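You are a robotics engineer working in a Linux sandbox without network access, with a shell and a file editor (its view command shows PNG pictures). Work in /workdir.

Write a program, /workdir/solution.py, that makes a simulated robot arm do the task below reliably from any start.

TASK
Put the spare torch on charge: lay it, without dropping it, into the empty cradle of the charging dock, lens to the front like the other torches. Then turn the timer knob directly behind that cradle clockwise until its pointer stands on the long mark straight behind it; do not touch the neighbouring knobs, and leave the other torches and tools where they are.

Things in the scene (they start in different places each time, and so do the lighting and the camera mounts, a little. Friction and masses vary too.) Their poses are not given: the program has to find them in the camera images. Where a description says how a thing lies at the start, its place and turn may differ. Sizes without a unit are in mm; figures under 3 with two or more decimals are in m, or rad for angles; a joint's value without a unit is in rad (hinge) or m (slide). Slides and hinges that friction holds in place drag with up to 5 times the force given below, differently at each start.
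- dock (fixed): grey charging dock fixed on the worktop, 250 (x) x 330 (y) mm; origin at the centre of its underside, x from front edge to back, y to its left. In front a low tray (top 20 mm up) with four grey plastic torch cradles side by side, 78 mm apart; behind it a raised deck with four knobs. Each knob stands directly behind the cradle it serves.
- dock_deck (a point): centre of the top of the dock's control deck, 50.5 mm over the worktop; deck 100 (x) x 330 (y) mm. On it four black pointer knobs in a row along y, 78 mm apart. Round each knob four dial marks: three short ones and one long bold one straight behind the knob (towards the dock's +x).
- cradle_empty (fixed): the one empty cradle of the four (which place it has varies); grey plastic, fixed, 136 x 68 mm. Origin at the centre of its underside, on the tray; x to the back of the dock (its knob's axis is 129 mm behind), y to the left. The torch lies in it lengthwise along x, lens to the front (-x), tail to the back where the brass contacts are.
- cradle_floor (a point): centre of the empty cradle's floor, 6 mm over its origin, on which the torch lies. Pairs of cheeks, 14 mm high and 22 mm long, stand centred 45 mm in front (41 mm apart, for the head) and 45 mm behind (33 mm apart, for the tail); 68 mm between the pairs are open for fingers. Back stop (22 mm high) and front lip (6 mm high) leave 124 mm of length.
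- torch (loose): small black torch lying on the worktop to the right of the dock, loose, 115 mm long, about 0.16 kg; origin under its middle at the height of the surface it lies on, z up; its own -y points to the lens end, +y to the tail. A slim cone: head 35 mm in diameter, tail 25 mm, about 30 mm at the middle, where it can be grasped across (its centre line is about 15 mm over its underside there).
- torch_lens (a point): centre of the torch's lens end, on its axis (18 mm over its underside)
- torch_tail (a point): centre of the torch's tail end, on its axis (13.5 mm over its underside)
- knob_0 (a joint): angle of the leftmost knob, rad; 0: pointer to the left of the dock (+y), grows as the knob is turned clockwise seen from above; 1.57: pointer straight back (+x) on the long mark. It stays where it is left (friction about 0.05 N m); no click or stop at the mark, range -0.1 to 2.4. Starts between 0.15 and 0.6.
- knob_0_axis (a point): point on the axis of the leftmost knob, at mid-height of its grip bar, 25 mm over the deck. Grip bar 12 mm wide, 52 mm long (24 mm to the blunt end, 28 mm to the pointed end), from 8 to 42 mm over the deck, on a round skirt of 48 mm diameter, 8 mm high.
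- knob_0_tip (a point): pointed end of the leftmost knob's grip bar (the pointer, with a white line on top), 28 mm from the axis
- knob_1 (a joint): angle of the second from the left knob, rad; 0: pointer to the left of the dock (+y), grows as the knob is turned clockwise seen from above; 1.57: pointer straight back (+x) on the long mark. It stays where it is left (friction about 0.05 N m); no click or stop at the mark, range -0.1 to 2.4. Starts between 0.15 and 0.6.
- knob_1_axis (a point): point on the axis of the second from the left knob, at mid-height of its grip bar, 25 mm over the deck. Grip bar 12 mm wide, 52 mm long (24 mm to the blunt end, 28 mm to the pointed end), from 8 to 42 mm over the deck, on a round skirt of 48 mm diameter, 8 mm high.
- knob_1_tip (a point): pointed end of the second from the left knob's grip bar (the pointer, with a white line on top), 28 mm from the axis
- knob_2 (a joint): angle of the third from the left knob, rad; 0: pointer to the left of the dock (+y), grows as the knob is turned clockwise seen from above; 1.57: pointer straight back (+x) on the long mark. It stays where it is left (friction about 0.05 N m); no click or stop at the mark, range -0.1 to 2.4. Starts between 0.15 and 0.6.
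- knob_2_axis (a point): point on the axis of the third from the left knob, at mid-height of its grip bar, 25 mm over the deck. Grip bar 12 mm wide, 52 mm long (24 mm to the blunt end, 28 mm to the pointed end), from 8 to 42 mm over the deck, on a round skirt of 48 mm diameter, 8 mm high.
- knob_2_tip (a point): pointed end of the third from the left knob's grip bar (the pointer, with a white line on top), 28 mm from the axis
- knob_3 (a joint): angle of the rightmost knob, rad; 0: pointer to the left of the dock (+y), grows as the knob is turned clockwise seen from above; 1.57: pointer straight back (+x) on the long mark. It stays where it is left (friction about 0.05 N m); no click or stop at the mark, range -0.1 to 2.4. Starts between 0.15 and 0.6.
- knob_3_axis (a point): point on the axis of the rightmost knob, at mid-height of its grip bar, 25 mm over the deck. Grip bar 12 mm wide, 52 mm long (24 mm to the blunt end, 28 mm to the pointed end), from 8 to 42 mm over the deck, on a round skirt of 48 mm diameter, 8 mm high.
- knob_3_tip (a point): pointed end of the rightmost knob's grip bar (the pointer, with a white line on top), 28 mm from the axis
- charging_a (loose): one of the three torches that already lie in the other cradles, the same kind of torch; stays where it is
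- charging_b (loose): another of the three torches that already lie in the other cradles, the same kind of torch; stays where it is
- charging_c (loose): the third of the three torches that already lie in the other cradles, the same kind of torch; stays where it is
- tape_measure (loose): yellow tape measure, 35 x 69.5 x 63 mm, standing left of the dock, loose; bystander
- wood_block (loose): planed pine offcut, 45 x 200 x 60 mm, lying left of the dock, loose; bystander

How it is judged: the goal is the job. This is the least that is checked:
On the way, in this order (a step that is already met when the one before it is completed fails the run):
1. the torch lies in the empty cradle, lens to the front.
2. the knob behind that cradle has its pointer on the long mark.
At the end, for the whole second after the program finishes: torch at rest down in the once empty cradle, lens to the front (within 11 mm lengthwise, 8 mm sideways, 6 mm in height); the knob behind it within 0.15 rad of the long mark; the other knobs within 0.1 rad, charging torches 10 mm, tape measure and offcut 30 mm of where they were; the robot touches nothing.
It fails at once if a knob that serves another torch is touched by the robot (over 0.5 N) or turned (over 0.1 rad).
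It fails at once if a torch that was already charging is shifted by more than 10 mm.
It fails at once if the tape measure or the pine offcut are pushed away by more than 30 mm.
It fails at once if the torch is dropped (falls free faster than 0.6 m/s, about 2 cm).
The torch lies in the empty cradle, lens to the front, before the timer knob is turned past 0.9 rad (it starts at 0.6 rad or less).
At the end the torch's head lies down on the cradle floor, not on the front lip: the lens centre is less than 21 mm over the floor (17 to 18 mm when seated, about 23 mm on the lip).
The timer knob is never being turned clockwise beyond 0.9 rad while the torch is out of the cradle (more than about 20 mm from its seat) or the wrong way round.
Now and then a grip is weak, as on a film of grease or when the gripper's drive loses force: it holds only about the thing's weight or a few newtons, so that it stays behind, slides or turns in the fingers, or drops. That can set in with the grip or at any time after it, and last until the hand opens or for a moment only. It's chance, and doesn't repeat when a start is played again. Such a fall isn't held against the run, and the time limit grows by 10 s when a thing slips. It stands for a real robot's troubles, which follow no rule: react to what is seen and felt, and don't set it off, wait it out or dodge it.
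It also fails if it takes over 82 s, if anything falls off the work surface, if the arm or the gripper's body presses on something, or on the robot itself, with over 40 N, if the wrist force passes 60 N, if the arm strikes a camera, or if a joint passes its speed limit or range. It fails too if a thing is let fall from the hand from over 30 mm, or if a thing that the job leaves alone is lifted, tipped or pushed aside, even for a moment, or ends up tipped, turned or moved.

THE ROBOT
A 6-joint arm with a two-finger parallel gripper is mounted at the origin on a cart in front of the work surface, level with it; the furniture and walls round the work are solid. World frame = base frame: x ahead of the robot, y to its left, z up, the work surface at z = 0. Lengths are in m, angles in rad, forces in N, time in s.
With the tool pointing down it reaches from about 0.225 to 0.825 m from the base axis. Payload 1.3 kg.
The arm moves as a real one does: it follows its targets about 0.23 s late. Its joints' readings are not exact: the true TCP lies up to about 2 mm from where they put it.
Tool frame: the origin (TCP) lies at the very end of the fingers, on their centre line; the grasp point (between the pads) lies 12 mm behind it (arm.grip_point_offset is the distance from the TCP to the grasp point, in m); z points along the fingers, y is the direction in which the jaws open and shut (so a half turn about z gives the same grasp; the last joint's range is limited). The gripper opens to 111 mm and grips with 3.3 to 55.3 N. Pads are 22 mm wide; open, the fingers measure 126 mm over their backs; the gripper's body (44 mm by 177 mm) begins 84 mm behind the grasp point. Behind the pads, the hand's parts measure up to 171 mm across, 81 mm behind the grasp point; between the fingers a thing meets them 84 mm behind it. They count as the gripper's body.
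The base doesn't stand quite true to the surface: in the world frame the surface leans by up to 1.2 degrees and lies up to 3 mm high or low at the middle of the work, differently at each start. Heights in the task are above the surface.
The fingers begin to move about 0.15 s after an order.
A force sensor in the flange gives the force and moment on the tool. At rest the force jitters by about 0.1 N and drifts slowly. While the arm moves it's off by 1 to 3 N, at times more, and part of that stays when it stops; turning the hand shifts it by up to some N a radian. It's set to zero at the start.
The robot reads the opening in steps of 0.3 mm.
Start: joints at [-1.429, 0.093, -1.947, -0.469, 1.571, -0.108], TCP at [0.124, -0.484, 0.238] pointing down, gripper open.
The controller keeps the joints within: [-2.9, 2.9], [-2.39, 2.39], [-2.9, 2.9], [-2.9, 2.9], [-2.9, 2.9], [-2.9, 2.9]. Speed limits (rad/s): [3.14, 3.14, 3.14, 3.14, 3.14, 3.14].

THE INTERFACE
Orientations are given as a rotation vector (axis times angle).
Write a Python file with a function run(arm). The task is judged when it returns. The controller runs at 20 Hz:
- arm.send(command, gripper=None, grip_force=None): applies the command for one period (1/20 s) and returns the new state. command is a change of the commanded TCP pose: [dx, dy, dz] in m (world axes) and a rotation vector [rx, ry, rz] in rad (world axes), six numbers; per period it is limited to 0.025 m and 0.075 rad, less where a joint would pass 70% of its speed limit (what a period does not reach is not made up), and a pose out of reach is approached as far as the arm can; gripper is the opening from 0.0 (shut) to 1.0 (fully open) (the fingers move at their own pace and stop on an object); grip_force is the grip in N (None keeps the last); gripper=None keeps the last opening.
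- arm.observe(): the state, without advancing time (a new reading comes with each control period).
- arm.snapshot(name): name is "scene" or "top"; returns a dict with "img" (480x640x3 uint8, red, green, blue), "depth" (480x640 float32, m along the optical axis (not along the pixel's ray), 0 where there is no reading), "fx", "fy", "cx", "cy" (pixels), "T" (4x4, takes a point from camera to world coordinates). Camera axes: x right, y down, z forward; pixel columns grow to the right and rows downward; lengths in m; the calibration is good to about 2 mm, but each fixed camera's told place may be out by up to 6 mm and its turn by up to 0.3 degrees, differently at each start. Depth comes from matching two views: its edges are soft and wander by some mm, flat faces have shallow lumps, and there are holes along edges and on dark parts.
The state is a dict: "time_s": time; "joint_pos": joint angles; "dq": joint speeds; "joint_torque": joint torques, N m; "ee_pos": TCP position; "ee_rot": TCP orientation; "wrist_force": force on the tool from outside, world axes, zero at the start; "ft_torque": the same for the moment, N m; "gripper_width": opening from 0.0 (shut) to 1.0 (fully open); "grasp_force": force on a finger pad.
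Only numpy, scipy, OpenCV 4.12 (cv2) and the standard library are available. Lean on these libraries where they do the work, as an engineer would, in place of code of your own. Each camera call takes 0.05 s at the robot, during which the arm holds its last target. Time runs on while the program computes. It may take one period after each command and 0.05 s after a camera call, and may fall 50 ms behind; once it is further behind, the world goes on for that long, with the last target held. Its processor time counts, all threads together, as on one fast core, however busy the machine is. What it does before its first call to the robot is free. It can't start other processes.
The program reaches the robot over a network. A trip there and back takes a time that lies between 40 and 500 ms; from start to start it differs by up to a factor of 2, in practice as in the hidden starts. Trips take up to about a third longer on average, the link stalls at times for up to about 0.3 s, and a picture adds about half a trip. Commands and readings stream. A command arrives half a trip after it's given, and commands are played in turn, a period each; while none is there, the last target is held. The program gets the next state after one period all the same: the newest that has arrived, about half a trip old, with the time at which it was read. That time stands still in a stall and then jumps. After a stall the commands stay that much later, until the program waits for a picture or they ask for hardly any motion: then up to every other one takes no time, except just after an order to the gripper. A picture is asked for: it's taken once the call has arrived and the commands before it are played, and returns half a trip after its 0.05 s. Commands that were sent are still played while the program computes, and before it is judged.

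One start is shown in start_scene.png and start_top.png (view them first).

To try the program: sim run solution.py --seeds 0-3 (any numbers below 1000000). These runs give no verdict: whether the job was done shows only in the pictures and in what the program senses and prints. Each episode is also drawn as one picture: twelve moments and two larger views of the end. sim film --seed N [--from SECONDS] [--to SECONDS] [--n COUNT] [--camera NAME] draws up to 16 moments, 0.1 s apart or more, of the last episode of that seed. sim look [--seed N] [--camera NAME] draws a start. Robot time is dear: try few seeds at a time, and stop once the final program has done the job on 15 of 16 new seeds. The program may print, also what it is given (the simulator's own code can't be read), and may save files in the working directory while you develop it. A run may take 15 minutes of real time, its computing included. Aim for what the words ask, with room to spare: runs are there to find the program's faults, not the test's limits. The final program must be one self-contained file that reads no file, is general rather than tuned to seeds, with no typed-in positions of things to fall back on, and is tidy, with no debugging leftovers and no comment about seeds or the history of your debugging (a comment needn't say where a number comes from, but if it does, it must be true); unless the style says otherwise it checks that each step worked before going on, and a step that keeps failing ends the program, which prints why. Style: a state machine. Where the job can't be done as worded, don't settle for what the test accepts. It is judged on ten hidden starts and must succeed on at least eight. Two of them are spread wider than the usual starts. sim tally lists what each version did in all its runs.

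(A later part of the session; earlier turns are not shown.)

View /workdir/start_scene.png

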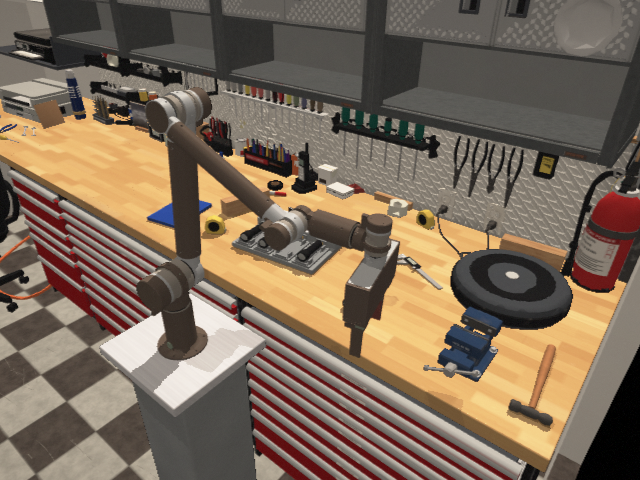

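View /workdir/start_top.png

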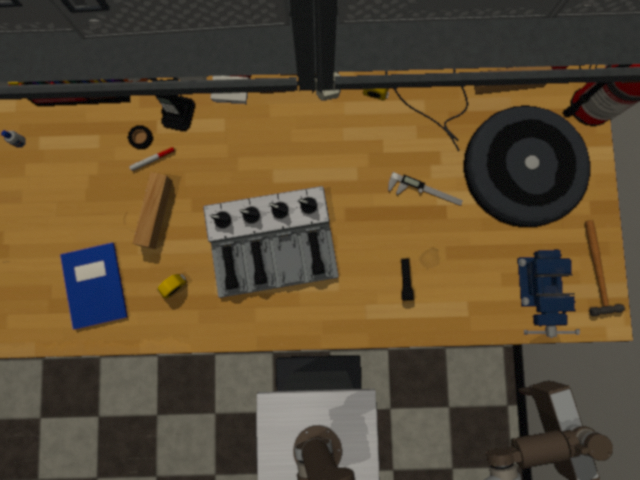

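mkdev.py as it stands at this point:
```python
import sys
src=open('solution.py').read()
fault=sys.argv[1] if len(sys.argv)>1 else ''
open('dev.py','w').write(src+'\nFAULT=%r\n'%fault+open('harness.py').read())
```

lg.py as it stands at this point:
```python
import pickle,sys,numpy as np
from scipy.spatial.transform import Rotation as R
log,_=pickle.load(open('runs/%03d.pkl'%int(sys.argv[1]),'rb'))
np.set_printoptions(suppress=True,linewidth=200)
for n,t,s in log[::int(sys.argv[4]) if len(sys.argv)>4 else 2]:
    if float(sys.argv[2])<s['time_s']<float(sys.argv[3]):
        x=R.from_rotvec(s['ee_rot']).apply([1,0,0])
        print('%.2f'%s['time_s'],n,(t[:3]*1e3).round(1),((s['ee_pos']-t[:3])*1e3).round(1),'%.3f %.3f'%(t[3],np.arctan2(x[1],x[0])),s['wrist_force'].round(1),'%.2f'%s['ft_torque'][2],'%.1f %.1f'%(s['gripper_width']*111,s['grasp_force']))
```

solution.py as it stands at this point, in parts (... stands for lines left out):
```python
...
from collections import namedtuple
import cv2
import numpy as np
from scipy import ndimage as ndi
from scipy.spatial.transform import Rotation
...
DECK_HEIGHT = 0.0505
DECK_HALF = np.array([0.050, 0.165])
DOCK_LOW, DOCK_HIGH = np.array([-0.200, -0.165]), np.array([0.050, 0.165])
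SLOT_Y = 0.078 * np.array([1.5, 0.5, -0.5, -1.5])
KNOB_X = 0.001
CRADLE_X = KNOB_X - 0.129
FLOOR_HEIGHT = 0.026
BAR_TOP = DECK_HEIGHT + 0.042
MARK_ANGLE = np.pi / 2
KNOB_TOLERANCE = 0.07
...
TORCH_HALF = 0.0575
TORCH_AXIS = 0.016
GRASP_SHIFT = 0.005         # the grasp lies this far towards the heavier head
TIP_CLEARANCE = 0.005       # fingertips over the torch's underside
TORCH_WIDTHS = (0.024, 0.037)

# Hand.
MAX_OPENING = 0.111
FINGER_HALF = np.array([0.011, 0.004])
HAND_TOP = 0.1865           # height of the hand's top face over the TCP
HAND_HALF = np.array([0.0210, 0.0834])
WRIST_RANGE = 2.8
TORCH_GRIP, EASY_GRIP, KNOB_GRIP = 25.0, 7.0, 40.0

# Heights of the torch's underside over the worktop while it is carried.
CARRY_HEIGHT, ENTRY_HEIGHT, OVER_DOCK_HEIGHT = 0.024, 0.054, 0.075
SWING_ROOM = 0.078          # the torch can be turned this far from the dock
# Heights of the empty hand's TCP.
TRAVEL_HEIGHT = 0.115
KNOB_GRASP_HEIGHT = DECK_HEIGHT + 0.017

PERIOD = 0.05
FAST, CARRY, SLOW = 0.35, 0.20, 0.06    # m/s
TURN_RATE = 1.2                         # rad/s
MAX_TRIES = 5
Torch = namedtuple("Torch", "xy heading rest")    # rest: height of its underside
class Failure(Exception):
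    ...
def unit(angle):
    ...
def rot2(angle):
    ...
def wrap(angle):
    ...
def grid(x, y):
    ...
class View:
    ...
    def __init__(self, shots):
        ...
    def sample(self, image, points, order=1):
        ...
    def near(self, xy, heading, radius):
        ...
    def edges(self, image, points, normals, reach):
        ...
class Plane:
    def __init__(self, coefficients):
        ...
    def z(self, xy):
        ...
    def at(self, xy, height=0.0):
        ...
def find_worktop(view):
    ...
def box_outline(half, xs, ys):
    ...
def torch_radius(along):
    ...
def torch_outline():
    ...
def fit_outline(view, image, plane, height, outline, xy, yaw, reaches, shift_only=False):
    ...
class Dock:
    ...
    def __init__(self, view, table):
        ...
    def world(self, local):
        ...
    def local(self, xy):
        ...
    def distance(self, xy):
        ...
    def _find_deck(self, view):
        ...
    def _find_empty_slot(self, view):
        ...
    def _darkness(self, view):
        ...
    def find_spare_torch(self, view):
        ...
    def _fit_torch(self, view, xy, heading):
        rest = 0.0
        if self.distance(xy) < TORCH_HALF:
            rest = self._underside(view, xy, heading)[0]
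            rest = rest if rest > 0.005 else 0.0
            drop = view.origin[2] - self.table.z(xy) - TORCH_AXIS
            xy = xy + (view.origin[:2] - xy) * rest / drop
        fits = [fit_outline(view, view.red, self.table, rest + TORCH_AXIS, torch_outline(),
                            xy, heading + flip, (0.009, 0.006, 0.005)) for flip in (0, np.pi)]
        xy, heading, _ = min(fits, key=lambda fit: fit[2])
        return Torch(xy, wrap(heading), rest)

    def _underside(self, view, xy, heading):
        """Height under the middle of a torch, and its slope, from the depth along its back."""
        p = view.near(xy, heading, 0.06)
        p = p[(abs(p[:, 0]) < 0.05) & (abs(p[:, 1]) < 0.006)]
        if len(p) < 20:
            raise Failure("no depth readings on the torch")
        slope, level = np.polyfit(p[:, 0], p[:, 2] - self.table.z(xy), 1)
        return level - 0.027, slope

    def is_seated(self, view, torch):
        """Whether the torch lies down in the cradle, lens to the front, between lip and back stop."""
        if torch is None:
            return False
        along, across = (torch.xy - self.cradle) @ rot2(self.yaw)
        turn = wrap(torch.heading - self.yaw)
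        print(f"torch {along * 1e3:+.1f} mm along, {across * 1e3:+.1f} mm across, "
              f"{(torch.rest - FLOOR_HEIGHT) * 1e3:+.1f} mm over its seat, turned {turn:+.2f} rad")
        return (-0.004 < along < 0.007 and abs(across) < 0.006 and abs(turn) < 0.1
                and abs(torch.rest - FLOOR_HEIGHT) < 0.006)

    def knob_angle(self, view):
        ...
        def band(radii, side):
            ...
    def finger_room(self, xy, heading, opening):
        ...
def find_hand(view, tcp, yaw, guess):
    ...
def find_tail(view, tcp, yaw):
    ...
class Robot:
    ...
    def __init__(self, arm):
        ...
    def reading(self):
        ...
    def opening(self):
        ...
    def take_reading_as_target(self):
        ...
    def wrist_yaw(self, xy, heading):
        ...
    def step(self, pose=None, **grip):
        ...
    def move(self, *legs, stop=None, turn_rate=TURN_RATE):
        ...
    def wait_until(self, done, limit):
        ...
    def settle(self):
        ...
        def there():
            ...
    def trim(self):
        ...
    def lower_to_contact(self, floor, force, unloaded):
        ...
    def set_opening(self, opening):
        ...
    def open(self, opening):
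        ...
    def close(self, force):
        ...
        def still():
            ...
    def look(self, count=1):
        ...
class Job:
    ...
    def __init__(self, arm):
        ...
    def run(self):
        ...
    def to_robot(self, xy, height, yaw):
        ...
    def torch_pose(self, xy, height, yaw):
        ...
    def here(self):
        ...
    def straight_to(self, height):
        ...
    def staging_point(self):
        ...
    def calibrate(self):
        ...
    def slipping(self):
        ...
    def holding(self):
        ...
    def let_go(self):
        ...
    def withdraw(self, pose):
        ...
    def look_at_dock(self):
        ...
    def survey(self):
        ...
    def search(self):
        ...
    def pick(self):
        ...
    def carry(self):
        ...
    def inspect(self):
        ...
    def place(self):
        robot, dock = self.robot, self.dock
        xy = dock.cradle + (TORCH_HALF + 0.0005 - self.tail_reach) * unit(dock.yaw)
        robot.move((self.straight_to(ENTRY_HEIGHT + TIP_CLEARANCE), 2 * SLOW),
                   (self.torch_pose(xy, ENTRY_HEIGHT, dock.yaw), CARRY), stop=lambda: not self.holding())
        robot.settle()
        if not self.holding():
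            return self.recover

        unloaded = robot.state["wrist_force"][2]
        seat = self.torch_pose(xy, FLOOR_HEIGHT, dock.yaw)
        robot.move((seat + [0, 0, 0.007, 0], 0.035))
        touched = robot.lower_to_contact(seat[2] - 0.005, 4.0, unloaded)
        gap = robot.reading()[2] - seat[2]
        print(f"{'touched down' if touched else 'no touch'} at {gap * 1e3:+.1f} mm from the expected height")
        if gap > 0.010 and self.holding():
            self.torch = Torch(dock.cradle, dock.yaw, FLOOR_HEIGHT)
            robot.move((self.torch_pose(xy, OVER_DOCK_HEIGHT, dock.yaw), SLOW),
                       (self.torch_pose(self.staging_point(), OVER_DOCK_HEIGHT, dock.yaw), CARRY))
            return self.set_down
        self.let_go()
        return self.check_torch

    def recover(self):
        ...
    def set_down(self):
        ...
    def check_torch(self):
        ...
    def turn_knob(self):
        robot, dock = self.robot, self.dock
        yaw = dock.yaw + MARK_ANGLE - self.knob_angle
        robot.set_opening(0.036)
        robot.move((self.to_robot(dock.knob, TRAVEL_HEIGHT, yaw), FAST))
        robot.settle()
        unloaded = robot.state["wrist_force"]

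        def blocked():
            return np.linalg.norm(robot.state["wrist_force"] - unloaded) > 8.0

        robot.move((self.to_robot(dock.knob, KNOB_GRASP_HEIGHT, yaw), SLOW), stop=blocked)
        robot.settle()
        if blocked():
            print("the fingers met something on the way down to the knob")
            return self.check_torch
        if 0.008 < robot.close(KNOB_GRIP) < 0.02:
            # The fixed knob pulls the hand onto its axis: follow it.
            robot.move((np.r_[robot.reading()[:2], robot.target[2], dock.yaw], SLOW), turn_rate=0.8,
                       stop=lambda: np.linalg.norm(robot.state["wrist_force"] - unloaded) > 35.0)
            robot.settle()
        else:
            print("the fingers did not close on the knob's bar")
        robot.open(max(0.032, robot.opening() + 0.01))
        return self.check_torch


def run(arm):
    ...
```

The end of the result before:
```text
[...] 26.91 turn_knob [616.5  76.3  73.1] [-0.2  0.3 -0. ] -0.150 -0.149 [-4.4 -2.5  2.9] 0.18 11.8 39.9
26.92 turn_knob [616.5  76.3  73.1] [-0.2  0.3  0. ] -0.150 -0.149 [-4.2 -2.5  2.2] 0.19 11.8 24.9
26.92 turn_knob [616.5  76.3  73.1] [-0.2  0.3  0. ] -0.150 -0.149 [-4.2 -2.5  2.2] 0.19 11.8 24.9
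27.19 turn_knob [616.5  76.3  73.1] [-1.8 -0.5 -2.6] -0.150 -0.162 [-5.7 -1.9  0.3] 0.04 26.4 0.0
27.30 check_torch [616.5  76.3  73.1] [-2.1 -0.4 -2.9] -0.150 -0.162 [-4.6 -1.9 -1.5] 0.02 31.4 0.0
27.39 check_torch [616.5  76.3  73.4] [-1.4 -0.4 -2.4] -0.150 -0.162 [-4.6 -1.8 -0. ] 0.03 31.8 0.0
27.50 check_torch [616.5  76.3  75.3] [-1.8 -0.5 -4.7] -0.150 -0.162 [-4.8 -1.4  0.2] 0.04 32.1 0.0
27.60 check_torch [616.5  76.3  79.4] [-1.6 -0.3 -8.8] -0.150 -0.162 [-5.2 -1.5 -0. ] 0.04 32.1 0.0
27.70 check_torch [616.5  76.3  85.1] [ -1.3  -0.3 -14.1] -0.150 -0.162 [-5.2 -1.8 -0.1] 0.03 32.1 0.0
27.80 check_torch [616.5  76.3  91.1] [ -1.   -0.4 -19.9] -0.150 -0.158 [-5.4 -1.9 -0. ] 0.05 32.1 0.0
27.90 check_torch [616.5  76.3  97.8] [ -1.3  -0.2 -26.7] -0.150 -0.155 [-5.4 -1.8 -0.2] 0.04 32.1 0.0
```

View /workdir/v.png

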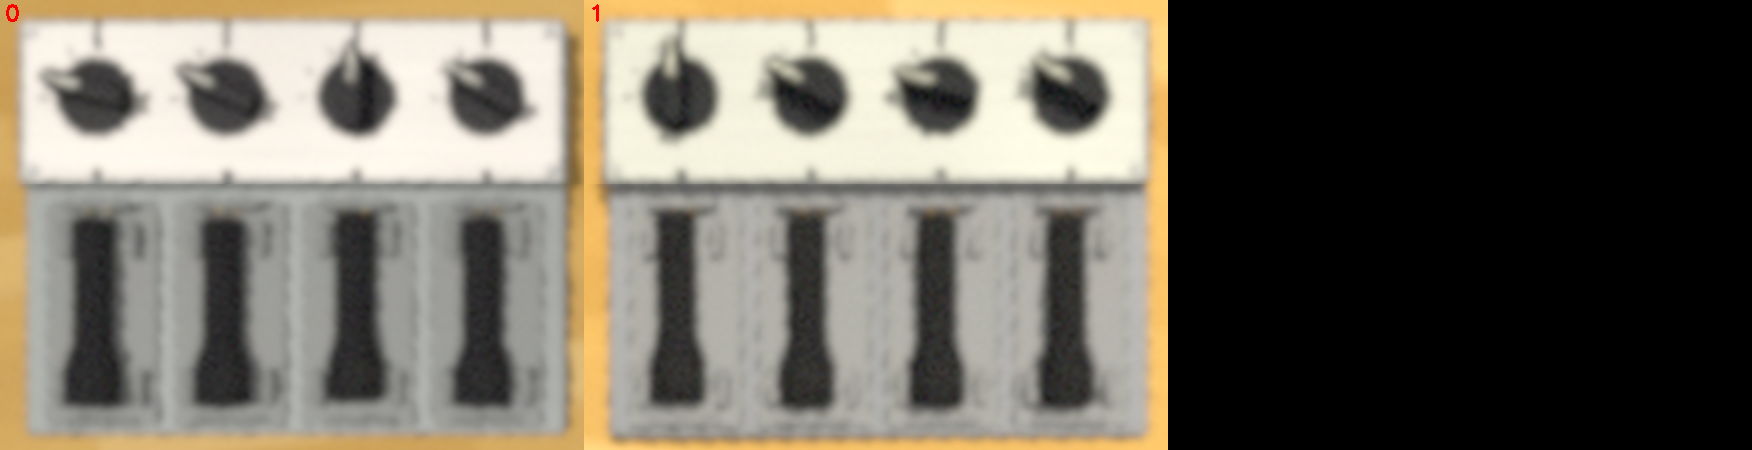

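```bash
cd /workdir; python3 - <<'E'
s=open('solution.py').read()
def rep(a,b):
    global s
    assert s.count(a)==1,a
    s=s.replace(a,b)
rep("0.024, 0.054, 0.075","0.024, 0.044, 0.075")
rep("25.0, 7.0, 40.0","22.0, 7.0, 40.0")
rep("""        xy = dock.cradle + (TORCH_HALF + 0.0005 - self.tail_reach) * unit(dock.yaw)
""","""        # Aim a little short: play in the wrist shifts the hand outwards as it takes load.
        xy = dock.cradle + (TORCH_HALF - 0.0005 - self.tail_reach) * unit(dock.yaw)
""")
rep("0.007, 0], 0.035))","0.007, 0], 0.025))")
rep("""        return (-0.004 < along < 0.007 and""","""        # The grey lens shortens the dark outline, so a centred torch appears 2 mm further back.
        return (abs(along - 0.0025) < 0.0045 and""")
rep("self._underside(view, xy, heading)[0]","self._underside(view, xy, heading)")
rep("Height under the middle of a torch, and its slope, from","Height under the middle of a torch, from")
rep("""        slope, level = np.polyfit(p[:, 0], p[:, 2] - self.table.z(xy), 1)
        return level - 0.027, slope
""","""        return np.polyfit(p[:, 0], p[:, 2], 1)[1] - self.table.z(xy) - 0.027
""")
a=s.index("        robot.move((self.to_robot(dock.knob, TRAVEL_HEIGHT, yaw), FAST))"); b=s.index("        if 0.008 < robot.close")
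s=s[:a]+"""        robot.move((self.to_robot(dock.knob, TRAVEL_HEIGHT, yaw), FAST))
        robot.settle()
        unloaded = robot.state["wrist_force"]
        bar_top = self.to_robot(dock.knob, BAR_TOP, yaw)
        robot.move((bar_top + [0, 0, 0.004, 0], SLOW))
        if robot.lower_to_contact(bar_top[2] - 0.006, 6.0, unloaded[2]):
            print("the fingers landed on the knob")
            return self.check_torch
        robot.move((self.to_robot(dock.knob, KNOB_GRASP_HEIGHT, yaw), SLOW))
        robot.settle()
"""+s[b:]
open('solution.py','w').write(s)
E
python3 mkdev.py; sim run dev.py --seeds 2-7 | grep -v -E " s  (survey|inspect|place)|printed|drawn"
```

```text
seed 2: stopped at 82.00 s: out of time (82.0 s, 0.13 s of it while the program computed)
  peaks (forces smoothed over 0.04 s; joint_speed as a share of its limit): {'wrist_N': 8.96, 'joint_speed': 0.71}
      0.7 s  pick
       [hand] [3.7 1.9 3.4]
      9.6 s  carry
       [hand] [4.5 1.  4.3]
       [tail] [62.8 -0.7]
    touched down at -0.3 mm from the expected height
     21.1 s  check_torch
    torch +4.1 mm along, +1.8 mm across, -0.2 mm over its seat, turned -0.01 rad
    knob 1 at 0.26 rad
     24.3 s  turn_knob
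     35.0 s  check_torch
    torch +4.3 mm along, +2.2 mm across, -1.3 mm over its seat, turned -0.01 rad
    knob 1 at 1.66 rad
     38.5 s  turn_knob
     47.9 s  check_torch
    torch +4.1 mm along, +1.9 mm across, +0.2 mm over its seat, turned -0.01 rad
    knob 1 at 1.65 rad
     51.3 s  turn_knob
     60.2 s  check_torch
    torch +4.0 mm along, +2.2 mm across, -1.2 mm over its seat, turned -0.01 rad
    knob 1 at 1.65 rad
     63.6 s  turn_knob
     72.8 s  check_torch
    torch +4.1 mm along, +2.0 mm across, -0.2 mm over its seat, turned -0.01 rad
    knob 1 at 1.66 rad
     76.2 s  turn_knob
       [run 6] {'survey': 1.3, 'pick': 3.1, 'carry': 4.3, 'inspect': 3.4, 'place': 7.4, 'check_torch': 3.3, 'turn_knob': 8.8}
seed 3: ran (76.61 s, 0.19 s of it while the program computed)
  peaks (forces smoothed over 0.04 s; joint_speed as a share of its limit): {'wrist_N': 7.96, 'joint_speed': 0.51}
      0.4 s  pick
       [hand] [ 1.3 -4.8 -1.4]
      9.6 s  carry
       [hand] [-0.4 -4.  -0.5]
       [tail] [62.   1.4]
    touched down at +1.9 mm from the expected height
     18.0 s  check_torch
    torch +4.6 mm along, +0.4 mm across, -1.7 mm over its seat, turned -0.00 rad
    knob 2 at 0.54 rad
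     20.9 s  turn_knob
     30.0 s  check_torch
    torch +4.5 mm along, +0.3 mm across, -1.1 mm over its seat, turned -0.00 rad
    knob 2 at 1.65 rad
     33.3 s  turn_knob
     41.2 s  check_torch
    torch +4.6 mm along, +0.4 mm across, -2.5 mm over its seat, turned -0.00 rad
    knob 2 at 1.65 rad
     44.6 s  turn_knob
     52.5 s  check_torch
    torch +4.6 mm along, +0.4 mm across, -1.8 mm over its seat, turned -0.01 rad
    knob 2 at 1.65 rad
     55.8 s  turn_knob
     63.7 s  check_torch
    torch +4.6 mm along, +0.4 mm across, -1.8 mm over its seat, turned -0.00 rad
    knob 2 at 1.65 rad
     67.0 s  turn_knob
    GIVE UP step 'check_torch' was tried 5 times without success
       [run 4] {'survey': 1.1, 'pick': 3.8, 'carry': 4.9, 'inspect': 3.7, 'place': 8.0, 'check_torch': 3.9, 'turn_knob': 7.2}
seed 4: ran (37.76 s, 0.19 s of it while the program computed)
  peaks (forces smoothed over 0.04 s; joint_speed as a share of its limit): {'wrist_N': 7.33, 'joint_speed': 0.43}
      0.6 s  pick
       [hand] [-5.6  2.6 -7.5]
      9.6 s  carry
       [hand] [-4.4  2.5 -7.1]
       [tail] [58.3 -0.6]
    touched down at +0.9 mm from the expected height
     19.4 s  check_torch
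    torch +4.0 mm along, +0.7 mm across, -1.3 mm over its seat, turned -0.02 rad
    knob 1 at 0.64 rad
     22.7 s  turn_knob
     32.6 s  check_torch
    torch +4.0 mm along, +0.8 mm across, -1.7 mm over its seat, turned -0.01 rad
    knob 1 at 1.59 rad
    DONE
       [run 3] {'survey': 0.9, 'pick': 3.2, 'carry': 4.3, 'inspect': 4.0, 'place': 7.4, 'check_torch': 5.2, 'turn_knob': 6.9}
seed 5: ran (35.19 s, 0.23 s of it while the program computed)
  peaks (forces smoothed over 0.04 s; joint_speed as a share of its limit): {'wrist_N': 9.6, 'joint_speed': 0.58}
      0.8 s  pick
       [hand] [-1.2  1.7 -3.3]
      7.3 s  carry
       [hand] [-1.   1.3 -3.2]
       [tail] [63.4 -0.4]
    touched down at -0.2 mm from the expected height
     16.9 s  check_torch
    torch +3.9 mm along, +0.1 mm across, +1.3 mm over its seat, turned +0.02 rad
    knob 3 at 0.59 rad
     20.3 s  turn_knob
     30.2 s  check_torch
    torch +4.0 mm along, +0.1 mm across, +1.3 mm over its seat, turned +0.02 rad
    knob 3 at 1.54 rad
    DONE
       [run 2] {'survey': 0.2, 'pick': 4.1, 'carry': 4.6, 'inspect': 3.5, 'place': 9.8, 'check_torch': 3.8, 'turn_knob': 7.1}
seed 6: ran (34.19 s, 0.2 s of it while the program computed)
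  peaks (forces smoothed over 0.04 s; joint_speed as a share of its limit): {'wrist_N': 7.37, 'joint_speed': 0.43}
      0.5 s  pick
       [hand] [ 1.5 -1.9  2.1]
      6.7 s  carry
       [hand] [-0.5 -2.2  0. ]
       [tail] [62.6 -0. ]
    touched down at -0.1 mm from the expected height
     16.1 s  check_torch
    torch +3.6 mm along, +1.9 mm across, -3.2 mm over its seat, turned +0.00 rad
    knob 1 at 0.34 rad
     19.1 s  turn_knob
     29.5 s  check_torch
    torch +3.5 mm along, +1.7 mm across, -2.2 mm over its seat, turned +0.00 rad
    knob 1 at 1.62 rad
    DONE
       [run 5] {'survey': 0.1, 'pick': 4.7, 'carry': 4.3, 'inspect': 4.7, 'place': 9.1, 'check_torch': 5.3, 'turn_knob': 7.7}
seed 7: ran (35.95 s, 0.2 s of it while the program computed)
  peaks (forces smoothed over 0.04 s; joint_speed as a share of its limit): {'wrist_N': 7.44, 'joint_speed': 0.55}
      0.5 s  pick
       [hand] [ 2.7 -0.5 -4.8]
      7.3 s  carry
       [hand] [ 0.3  0.3 -4. ]
       [tail] [64.2  2. ]
    touched down at -0.8 mm from the expected height
     17.7 s  check_torch
    torch +4.1 mm along, +2.7 mm across, -0.8 mm over its seat, turned +0.01 rad
    knob 0 at 0.20 rad
     20.9 s  turn_knob
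     31.1 s  check_torch
    torch +4.0 mm along, +2.7 mm across, -0.6 mm over its seat, turned +0.01 rad
    knob 0 at 1.60 rad
    DONE
       [run 7] {'survey': 0.1, 'pick': 3.6, 'carry': 4.1, 'inspect': 3.5, 'place': 8.5, 'check_torch': 4.4, 'turn_knob': 9.2}
6 run
```

```bash
cd /workdir; cat > kz.py <<'E'
import pickle,sys,numpy as np,cv2
from solution import *
rows=[[],[],[]]
for n in range(8):
    log,pics=pickle.load(open('runs/%03d.pkl'%n,'rb'))
    v=View([p for _,p in pics[:2]]); T=find_worktop(v); D=Dock(v,T); v0=v
    v=View([p for _,p in pics[-2:]])
    G=grid(np.arange(45,-45,-.375)/1e3,np.arange(45,-45,-.375)/1e3)
    def mk(v,c,h):
        im=np.dstack([v.sample(ch,T.at(c+G@rot2(D.yaw).T,h),order=3) for ch in(v.blue,v.green,v.red)]); im=(np.clip(im/np.percentile(im,99),0,1)**.6*255).astype(np.uint8); return im
    im=mk(v,D.knob,BAR_TOP); im[::6,120]=(0,0,255); im[120,::6]=(0,0,255); rows[0].append(im)
    im=mk(v,D.cradle+.045*unit(D.yaw),.04); im[75,::6]=(0,0,255); rows[1].append(im)
    im=mk(v,D.cradle-.045*unit(D.yaw),.04); im[165,::6]=(0,0,255); rows[2].append(im)
    t=np.arange(-.01,.0101,.0002); out=[]
    for r in(.008,.012,.016,.02):
        pr=v.sample(v.green,T.at(D.knob+grid([r],t)[0]@rot2(D.yaw).T,BAR_TOP),order=3); m=abs(t)<.005; out.append(t[m][pr[m].argmax()]*1e3)
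    dq=np.array([s['dq'] for _,_,s in log]); i=np.unravel_index(abs(dq).argmax(),dq.shape)
    print(n,D.slot,'dy cam',round(D.local(v.origin[:2])[1]-SLOT_Y[D.slot],3),np.round(out,1),round(D.knob_angle(v),2),'dq',log[i[0]][0],log[i[0]][2]['time_s'],i[1],dq[i].round(2))
cv2.imwrite('v.png',np.vstack([np.hstack(r) for r in rows]))
E
python3 kz.py; python3 lg.py 4 14.5 18.3
```

View /workdir/v.png

```text
0 2 dy cam -0.127 [ 0.  -0.6 -0.4  4.8] 1.61 dq turn_knob 19.9083 5 -1.36
1 0 dy cam -0.199 [ 0.  -0.2 -0.4  4.8] 1.61 dq pick 1.6167 5 1.66
2 3 dy cam 0.062 [ 0.  -0.6 -5.  -5. ] 1.54 dq pick 2.0667 5 1.81
3 1 dy cam -0.149 [0.8 0.6 0.2 4.8] 1.59 dq turn_knob 23.8417 5 -1.36
4 2 dy cam -0.047 [-0.6 -0.6 -0.8  4.8] 1.65 dq turn_knob 22.1583 5 -1.15
5 1 dy cam -0.203 [-0.2  0.4  4.8  4.8] 1.62 dq turn_knob 20.15 5 -1.31
6 1 dy cam -0.224 [-0.2 -0.2  4.8  4.8] 1.66 dq turn_knob 45.8083 5 -2.21
7 0 dy cam -0.195 [-0.6 -0.6  4.8  4.8] 1.6 dq pick 1.9833 5 1.7
14.60 place [494.1  27.8  46.4] [-64.2  -1.1  -2.3] 0.024 0.027 [-1.4 -0.5 -3. ] -0.00 30.8 22.0
14.69 place [511.9  28.2  46.8] [-64.   -1.1  -2.2] 0.025 0.028 [-1.8  0.2 -3.5] -0.00 30.8 22.0
14.81 place [523.6  28.5  47. ] [-52.7  -0.8  -2. ] 0.025 0.028 [-0.7 -0.5 -2.6] -0.00 30.8 22.0
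14.89 place [528.1  28.6  47. ] [-41.3  -0.6  -1.8] 0.025 0.028 [-1.6 -0.3 -2.7] -0.00 30.8 22.0
14.93 place [528.7  28.6  47.1] [-34.6  -0.4  -1.7] 0.025 0.028 [-1.7 -0.4 -2.6] 0.00 30.8 22.0
14.93 place [528.7  28.6  47.1] [-34.6  -0.4  -1.7] 0.025 0.028 [-1.7 -0.4 -2.6] 0.00 30.8 22.0
15.20 place [528.7  28.6  47.1] [-7.2  0.3 -1.2] 0.025 0.028 [-1.  -0.1 -2.2] -0.00 30.8 22.0
15.31 place [528.7  28.6  47.1] [-3.7  0.4 -1.2] 0.025 0.028 [-1.6  0.2 -2.9] -0.01 30.8 22.0
15.40 place [528.7  28.6  47.1] [-2.3  0.4 -1.2] 0.025 0.028 [-1.1 -0.  -3.1] 0.00 30.8 22.0
15.50 place [528.7  28.6  47.1] [-1.4  0.4 -1.1] 0.025 0.028 [-0.9 -0.1 -3.1] -0.02 30.8 22.0
15.60 place [528.7  28.6  47.1] [-1.   0.5 -1.1] 0.025 0.028 [-1.1  0.1 -3.3] -0.00 30.8 22.0
15.70 place [528.7  28.6  47.1] [-0.8  0.5 -1. ] 0.025 0.028 [-0.6 -0.2 -3. ] -0.00 30.8 22.0
15.81 place [528.7  28.6  46.9] [-0.6  0.4 -0.9] 0.025 0.027 [-0.7 -0.2 -2.9] -0.00 30.8 22.0
15.90 place [528.7  28.6  46.1] [-0.6  0.4 -0.1] 0.025 0.027 [-1.  -0.2 -2.9] -0.01 30.8 22.0
16.00 place [528.7  28.6  44.4] [-0.5  0.4  1.6] 0.025 0.027 [-0.5 -0.4 -2.8] -0.01 30.8 22.0
16.08 place [528.7  28.6  42.1] [-0.6  0.5  3.6] 0.025 0.027 [-0.9 -0.2 -3.5] -0.00 30.8 22.0
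16.18 place [528.7  28.6  39.6] [-0.9  0.5  5. ] 0.025 0.027 [-0.8 -0.7 -2.6] -0.01 30.8 22.0
16.30 place [528.7  28.6  37.6] [-0.2  0.4  5.6] 0.025 0.027 [-1.1 -0.2 -1.9] 0.01 30.8 22.0
16.40 place [528.7  28.6  36.4] [0.4 0.4 5.1] 0.025 0.027 [-1.7 -0.5 -2.5] 0.00 30.8 22.0
16.50 place [528.7  28.6  36.1] [1.1 0.4 3.8] 0.025 0.027 [-1.5 -0.1 -2.6] 0.01 30.8 22.0
16.59 place [528.7  28.6  36.1] [1.6 0.3 2.4] 0.025 0.027 [-1.6  0.3 -3.1] -0.00 30.8 22.0
16.69 place [528.7  28.6  35.1] [1.7 0.3 2.4] 0.025 0.027 [-1.7 -0.3 -2.8] -0.01 30.8 22.0
16.81 place [528.7  28.6  34.1] [0.6 0.4 2. ] 0.025 0.027 [-1.9 -0.3 -3.3] -0.02 30.8 22.0
16.90 place [528.7  28.6  33.1] [0.3 0.4 2.3] 0.025 0.027 [-1.5  0.2 -2.8] -0.01 30.8 22.0
16.99 place [528.7  28.6  32.1] [-0.   0.4  2.3] 0.025 0.027 [-1.3  0.2 -2.7] 0.01 30.8 22.0
17.08 place [528.7  28.6  31.1] [-0.2  0.4  2.4] 0.025 0.027 [-0.9  0.5 -2.3] -0.01 30.8 22.0
17.20 place [528.7  28.6  30.1] [-0.3  0.4  2.2] 0.025 0.027 [-0.7  0.7 -2.4] 0.00 30.8 22.0
17.30 place [528.7  28.6  29.1] [-0.3  0.4  2.2] 0.025 0.027 [-0.8  0.1 -2.3] 0.00 30.8 22.0
17.38 place [528.7  28.6  28.1] [0.1 0.4 2.9] 0.025 0.027 [-1.8  0.2 -0.6] -0.00 30.8 22.0
17.50 place [528.7  28.6  27.4] [1.1 0.4 3.5] 0.025 0.027 [-2.5  0.2  2.6] -0.00 30.8 21.9
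17.61 place [528.7  28.6  30.4] [2.  0.3 0.5] 0.025 0.028 [-3.3  0.2  6.6] 0.01 30.8 21.9
17.70 place [528.7  28.6  30.4] [2.5 0.3 0.5] 0.025 0.027 [-2.9  0.2  7. ] 0.01 30.8 21.9
17.80 place [528.7  28.6  30.4] [2.4 0.3 0.4] 0.025 0.027 [-1.1  0.3  2.4] -0.00 31.4 0.1
17.89 place [528.7  28.6  30.4] [-0.8  0.1 -2.2] 0.025 0.027 [-2.1  0.2 -1.7] 0.00 41.3 0.0
18.00 check_torch [528.7  28.6  30.4] [-1.2  0.3 -2.7] 0.025 0.027 [-0.8 -0.  -1.9] 0.00 45.4 0.0
18.10 check_torch [528.7  28.6  30.7] [-0.7  0.4 -2.4] 0.025 0.027 [-1.4 -0.2 -0.7] 0.00 46.1 0.0
18.21 check_torch [528.7  28.6  32.6] [-1.   0.4 -4.5] 0.025 0.027 [-0.1 -0.8 -0.5] -0.00 46.1 0.0
```

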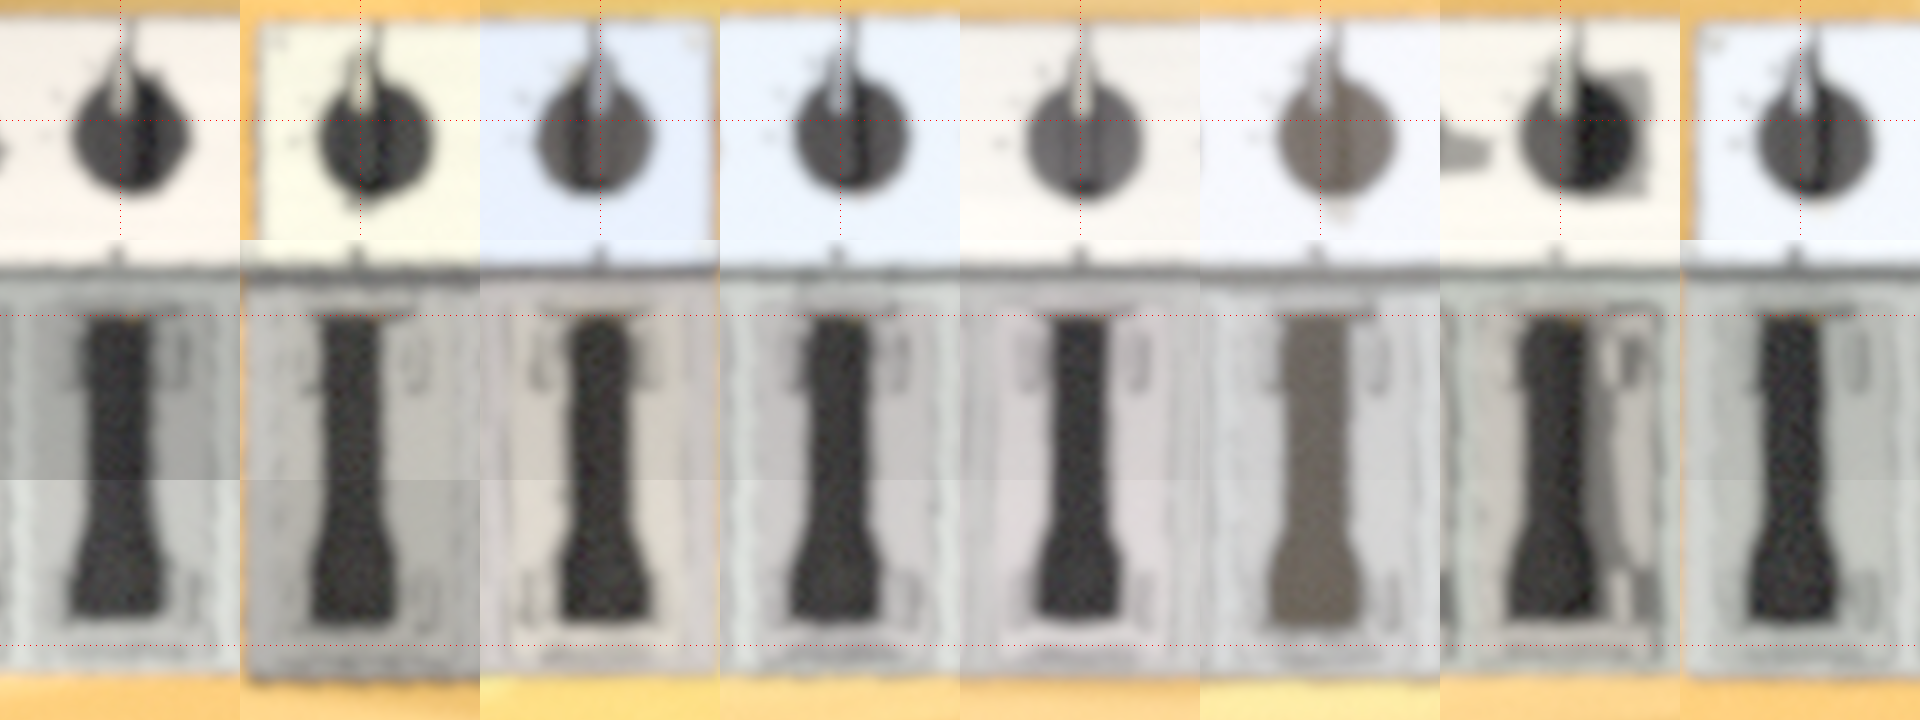

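```bash
cd /workdir; python3 lg.py 6 44.6 48.2 1; python3 - <<'E'
import pickle,numpy as np
np.set_printoptions(suppress=True,linewidth=200)
for n in range(8):
    log,_=pickle.load(open('runs/%03d.pkl'%n,'rb'))
    print(n,[(round(s['time_s'],2),s['dq'].round(1).tolist(),round(s['gripper_width']*111,1)) for m,t,s in log if m=='turn_knob' and s['gripper_width']<.3 and abs(s['dq']).max()>1.0], sorted({round(s['gripper_width']*111,1) for m,t,s in log if m=='turn_knob' and s['grasp_force']>30}))
E
```

```text
44.61 turn_knob [638.2 152.3  72.9] [ 0.3  0.2 14.3] -0.213 -0.214 [-0.1  1.  -0.5] 0.00 35.9 0.0
44.65 turn_knob [638.2 152.3  72. ] [ 0.2  0.2 13.8] -0.213 -0.214 [-0.3  1.6 -0.5] -0.02 35.9 0.0
44.70 turn_knob [638.2 152.3  71.7] [ 0.1  0.2 12.4] -0.213 -0.214 [ 0.3  1.5 -0.7] -0.01 35.9 0.0
44.76 turn_knob [638.2 152.3  71.5] [ 0.2  0.2 10.3] -0.213 -0.214 [0.  1.2 0. ] -0.01 35.9 0.0
44.81 turn_knob [638.2 152.3  71.5] [0.1 0.2 8.2] -0.213 -0.214 [-0.5  1.4 -0.3] -0.00 35.9 0.0
44.85 turn_knob [638.2 152.3  71.5] [0.  0.2 6.5] -0.213 -0.214 [-0.6  1.5 -0.4] -0.01 35.9 0.0
44.90 turn_knob [638.2 152.3  71.5] [-0.   0.2  4.6] -0.213 -0.214 [-0.8  0.9 -0.3] -0.01 35.9 0.0
44.96 turn_knob [638.2 152.3  71.5] [-0.1  0.2  3. ] -0.213 -0.214 [-0.4  0.6 -0.6] -0.01 35.9 0.0
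45.00 turn_knob [638.2 152.3  71.5] [-0.   0.2  2.1] -0.213 -0.214 [-0.3  0.5 -0.6] -0.01 35.9 0.0
45.06 turn_knob [638.2 152.3  71.5] [0.  0.2 1.3] -0.213 -0.214 [ 0.   1.1 -0.4] -0.02 35.9 0.0
45.11 turn_knob [638.2 152.3  71.5] [0.1 0.2 0.9] -0.213 -0.214 [-0.   1.3 -0.6] 0.00 35.9 0.0
45.16 turn_knob [638.2 152.3  71.5] [0.2 0.2 0.6] -0.213 -0.214 [-0.   1.5 -0.5] -0.01 35.9 0.0
45.21 turn_knob [638.2 152.3  71.5] [0.2 0.2 0.5] -0.213 -0.214 [-0.2  1.3 -0.4] -0.01 35.9 0.0
45.26 turn_knob [638.2 152.3  71.5] [0.2 0.2 0.3] -0.213 -0.214 [-0.4  1.1 -0.3] -0.01 35.9 0.0
45.29 turn_knob [638.2 152.3  71.5] [0.2 0.2 0.3] -0.213 -0.214 [-0.1  1.4 -0.5] -0.01 35.9 0.0
45.36 turn_knob [638.2 152.3  71.5] [0.2 0.2 0.2] -0.213 -0.214 [-0.2  1.5 -0.3] -0.01 35.9 0.0
45.40 turn_knob [638.2 152.3  71.5] [0.2 0.2 0.2] -0.213 -0.214 [-0.2  1.4 -0.5] -0.01 35.9 0.0
45.45 turn_knob [638.2 152.3  71.5] [0.2 0.2 0.1] -0.213 -0.214 [-0.1  1.3 -0.4] -0.01 35.9 0.0
45.49 turn_knob [638.2 152.3  71.5] [0.2 0.2 0.1] -0.213 -0.214 [-0.   1.4 -0.5] -0.02 35.9 0.0
45.49 turn_knob [638.2 152.3  71.5] [0.2 0.2 0.1] -0.213 -0.214 [-0.   1.4 -0.5] -0.02 35.9 0.0
45.61 turn_knob [638.2 152.3  71.5] [0.2 0.2 0.1] -0.213 -0.214 [ 0.   1.2 -0.4] -0.01 35.9 0.0
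45.65 turn_knob [638.2 152.3  71.5] [0.2 0.2 0.1] -0.213 -0.214 [-0.1  1.1 -0.3] -0.01 34.3 0.0
45.69 turn_knob [638.2 152.3  71.5] [0.2 0.2 0. ] -0.213 -0.214 [-0.1  1.1 -0.4] -0.02 29.5 0.0
45.75 turn_knob [638.2 152.3  71.5] [0.2 0.2 0. ] -0.213 -0.214 [-0.   1.2 -0.6] -0.01 21.3 0.0
45.81 turn_knob [638.2 152.3  71.5] [ 0.2 -1.4 -0.1] -0.213 -0.200 [-3.6  4.6  2.6] -0.00 12.4 28.6
45.85 turn_knob [638.2 152.3  71.5] [ 0.2 -1.4 -0. ] -0.213 -0.195 [-3.3  0.1  2.1] 0.32 12.1 39.4
45.89 turn_knob [638.2 152.3  71.5] [ 0.1 -1.4 -0. ] -0.213 -0.199 [-2.4 -0.3 -0.7] 0.12 12.1 39.3
45.92 turn_knob [638.2 152.3  71.5] [ 0.1 -1.4 -0. ] -0.213 -0.200 [-2.4  0.   0. ] 0.05 12.1 39.3
45.99 turn_knob [638.2 152.3  71.5] [ 0.1 -1.4 -0. ] -0.213 -0.200 [-2.6 -0.1  1.2] 0.10 12.1 39.3
46.02 turn_knob [638.2 152.3  71.5] [ 0.1 -1.4 -0. ] -0.212 -0.200 [-2.7  0.   1.1] 0.08 12.1 39.3
46.10 turn_knob [638.2 152.3  71.5] [ 0.1 -1.3 -0. ] -0.209 -0.200 [-2.7  0.   1.1] 0.08 12.1 39.3
46.14 turn_knob [638.3 152.1  71.5] [ 0.1 -1.2 -0. ] -0.200 -0.200 [-2.6 -0.3  1.1] 0.08 12.1 39.3
46.20 turn_knob [638.3 151.9  71.5] [ 0.1 -1.  -0. ] -0.187 -0.200 [-2.4 -0.2  1.1] 0.09 12.1 39.3
46.24 turn_knob [638.3 151.7  71.5] [ 0.1 -0.8 -0.1] -0.171 -0.200 [-2.4 -0.3  0.9] 0.08 12.1 39.3
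46.30 turn_knob [638.3 151.4  71.5] [ 0.1 -0.5 -0. ] -0.154 -0.200 [-2.4 -0.3  0.9] 0.09 12.1 39.3
46.35 turn_knob [638.3 151.2  71.5] [ 0.  -0.2 -0. ] -0.140 -0.201 [-2.5 -0.1  1. ] 0.12 12.1 39.3
46.38 turn_knob [638.4 151.   71.5] [ 0.  -0.1 -0. ] -0.130 -0.201 [-2.4 -0.   1.2] 0.12 12.1 39.3
46.46 turn_knob [638.4 150.9  71.5] [ 0. -0. -0.] -0.125 -0.198 [-2.2 -0.5  1.2] 0.01 12.1 39.3
46.49 turn_knob [638.4 150.9  71.5] [ 0.  0. -0.] -0.124 -0.196 [-2.4 -0.1  1.9] -0.01 12.1 39.4
46.56 turn_knob [638.4 150.9  71.5] [-0.  0. -0.] -0.124 -0.193 [-3.5 -0.6  1.6] -0.05 11.8 39.5
46.58 turn_knob [638.4 150.9  71.5] [-0.   0.1 -0. ] -0.124 -0.189 [-3.5 -0.5  1. ] -0.16 11.8 39.6
46.66 turn_knob [638.4 150.9  71.5] [-0.  0. -0.] -0.124 -0.170 [-3.7  0.4  1.4] -0.17 11.8 39.6
46.70 turn_knob [638.4 150.9  71.5] [-0.  0. -0.] -0.124 -0.161 [-4.3  0.2  2. ] -0.19 11.8 39.7
46.76 turn_knob [638.4 150.9  71.5] [-0.   0.  -0.1] -0.124 -0.149 [-4.5  0.4  2. ] -0.17 11.8 39.7
46.78 turn_knob [638.4 150.9  71.5] [-0.   0.  -0.1] -0.124 -0.146 [-4.4  0.1  2. ] -0.16 11.8 39.7
46.85 turn_knob [638.4 150.9  71.5] [ 0.  0. -0.] -0.124 -0.138 [-4.1  0.2  2. ] -0.16 11.8 39.7
46.88 turn_knob [638.4 150.9  71.5] [-0.  0. -0.] -0.124 -0.135 [-4.1 -0.   2. ] -0.17 11.8 39.7
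46.93 turn_knob [638.4 150.9  71.5] [ 0.   0.  -0.1] -0.124 -0.133 [-3.9 -0.2  2.1] -0.16 11.8 39.7
46.99 turn_knob [638.4 150.9  71.5] [ 0.  0. -0.] -0.124 -0.130 [-4.3 -0.2  2.1] -0.18 11.8 39.7
47.04 turn_knob [638.4 150.9  71.5] [ 0.  0. -0.] -0.124 -0.129 [-4.3 -0.1  2.1] -0.16 11.8 39.7
47.09 turn_knob [638.4 150.9  71.5] [ 0.  0. -0.] -0.124 -0.128 [-4.5 -0.2  2.1] -0.16 11.8 39.7
47.16 turn_knob [638.4 150.9  71.5] [ 0.   0.  -0.1] -0.124 -0.127 [-4.8 -0.3  2. ] -0.16 11.8 39.7
47.20 turn_knob [638.4 150.9  71.5] [ 0.  0. -0.] -0.124 -0.127 [-4.8 -0.3  2.1] -0.16 11.8 39.7
47.23 turn_knob [638.4 150.9  71.5] [ 0.  0. -0.] -0.124 -0.126 [-4.9 -0.3  2. ] -0.16 11.8 39.7
47.31 turn_knob [638.4 150.9  71.5] [ 0.  0. -0.] -0.124 -0.126 [-4.6 -0.1  2. ] -0.17 11.8 39.7
47.35 turn_knob [638.4 150.9  71.5] [ 0.  0. -0.] -0.124 -0.126 [-4.9 -0.4  2.1] -0.16 11.8 39.7
47.41 turn_knob [638.4 150.9  71.5] [ 0.   0.  -0.1] -0.124 -0.126 [-5.  -0.5  2.1] -0.15 11.8 39.7
47.45 turn_knob [638.4 150.9  71.5] [ 0.  0. -0.] -0.124 -0.126 [-4.8 -0.4  2.3] -0.17 11.8 39.7
47.50 turn_knob [638.4 150.9  71.5] [ 0.  0. -0.] -0.124 -0.126 [-5.  -0.4  2.4] -0.16 11.8 39.7
47.53 turn_knob [638.4 150.9  71.5] [ 0.1  0.  -0.1] -0.124 -0.124 [-5.  -0.6  3.5] -0.05 12.1 21.9
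47.61 turn_knob [638.4 150.9  71.5] [ 0.1  0.  -0. ] -0.124 -0.123 [-4.3 -0.1  1.4] -0.09 12.1 21.9
47.64 turn_knob [638.4 150.9  71.5] [ 0.1  0.  -0.1] -0.124 -0.123 [-4.3 -0.2  1.3] -0.06 12.1 21.9
47.68 turn_knob [638.4 150.9  71.5] [ 0.3 -0.1 -0. ] -0.124 -0.120 [-1.5  0.7 -0.9] 0.00 12.4 0.0
47.73 turn_knob [638.4 150.9  71.5] [ 1.  -0.1  0. ] -0.124 -0.117 [ 0.   0.9 -0.4] -0.00 17.5 0.0
47.80 turn_knob [638.4 150.9  71.5] [ 0.7  0.4 -0.4] -0.124 -0.116 [ 0.1  1.2 -0.6] -0.01 26.4 0.0
47.86 turn_knob [638.4 150.9  71.5] [ 0.5  1.2 -0.6] -0.124 -0.115 [ 0.   1.6 -0.5] 0.00 30.5 0.0
47.90 check_torch [638.4 150.9  71.5] [ 0.3  2.1 -0.5] -0.124 -0.115 [-0.6  1.8 -0.3] -0.00 31.4 0.0
47.96 check_torch [638.4 150.9  71.6] [ 0.3  2.3 -0.7] -0.124 -0.115 [ 0.4  1.  -1. ] 0.01 31.8 0.0
48.00 check_torch [638.4 150.9  71.8] [ 0.5  1.1 -0.9] -0.124 -0.115 [ 0.4  0.8 -1. ] 0.00 31.8 0.0
48.05 check_torch [638.4 150.9  72.5] [ 0.6  0.4 -1.5] -0.124 -0.115 [-0.1  1.1 -0.4] 0.00 32.1 0.0
48.11 check_torch [638.4 150.9  73.7] [ 0.5  0.7 -2.8] -0.124 -0.115 [ 0.2  0.9 -0.6] -0.00 32.1 0.0
48.16 check_torch [638.4 150.9  75.5] [ 0.5  1.4 -4.6] -0.124 -0.115 [ 0.4  0.5 -0.6] 0.01 32.1 0.0
0 [] [11.8]
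1 [] [12.1, 12.7]
2 [] [11.8]
3 [] [12.1]
4 [] [11.8, 12.1, 12.4]
5 [] [12.1, 12.4]
6 [(45.81, [-0.0, -0.0, 0.0, 0.1, -0.1, -2.2], 12.4)] [11.8, 12.1]
7 [] [11.8]
```

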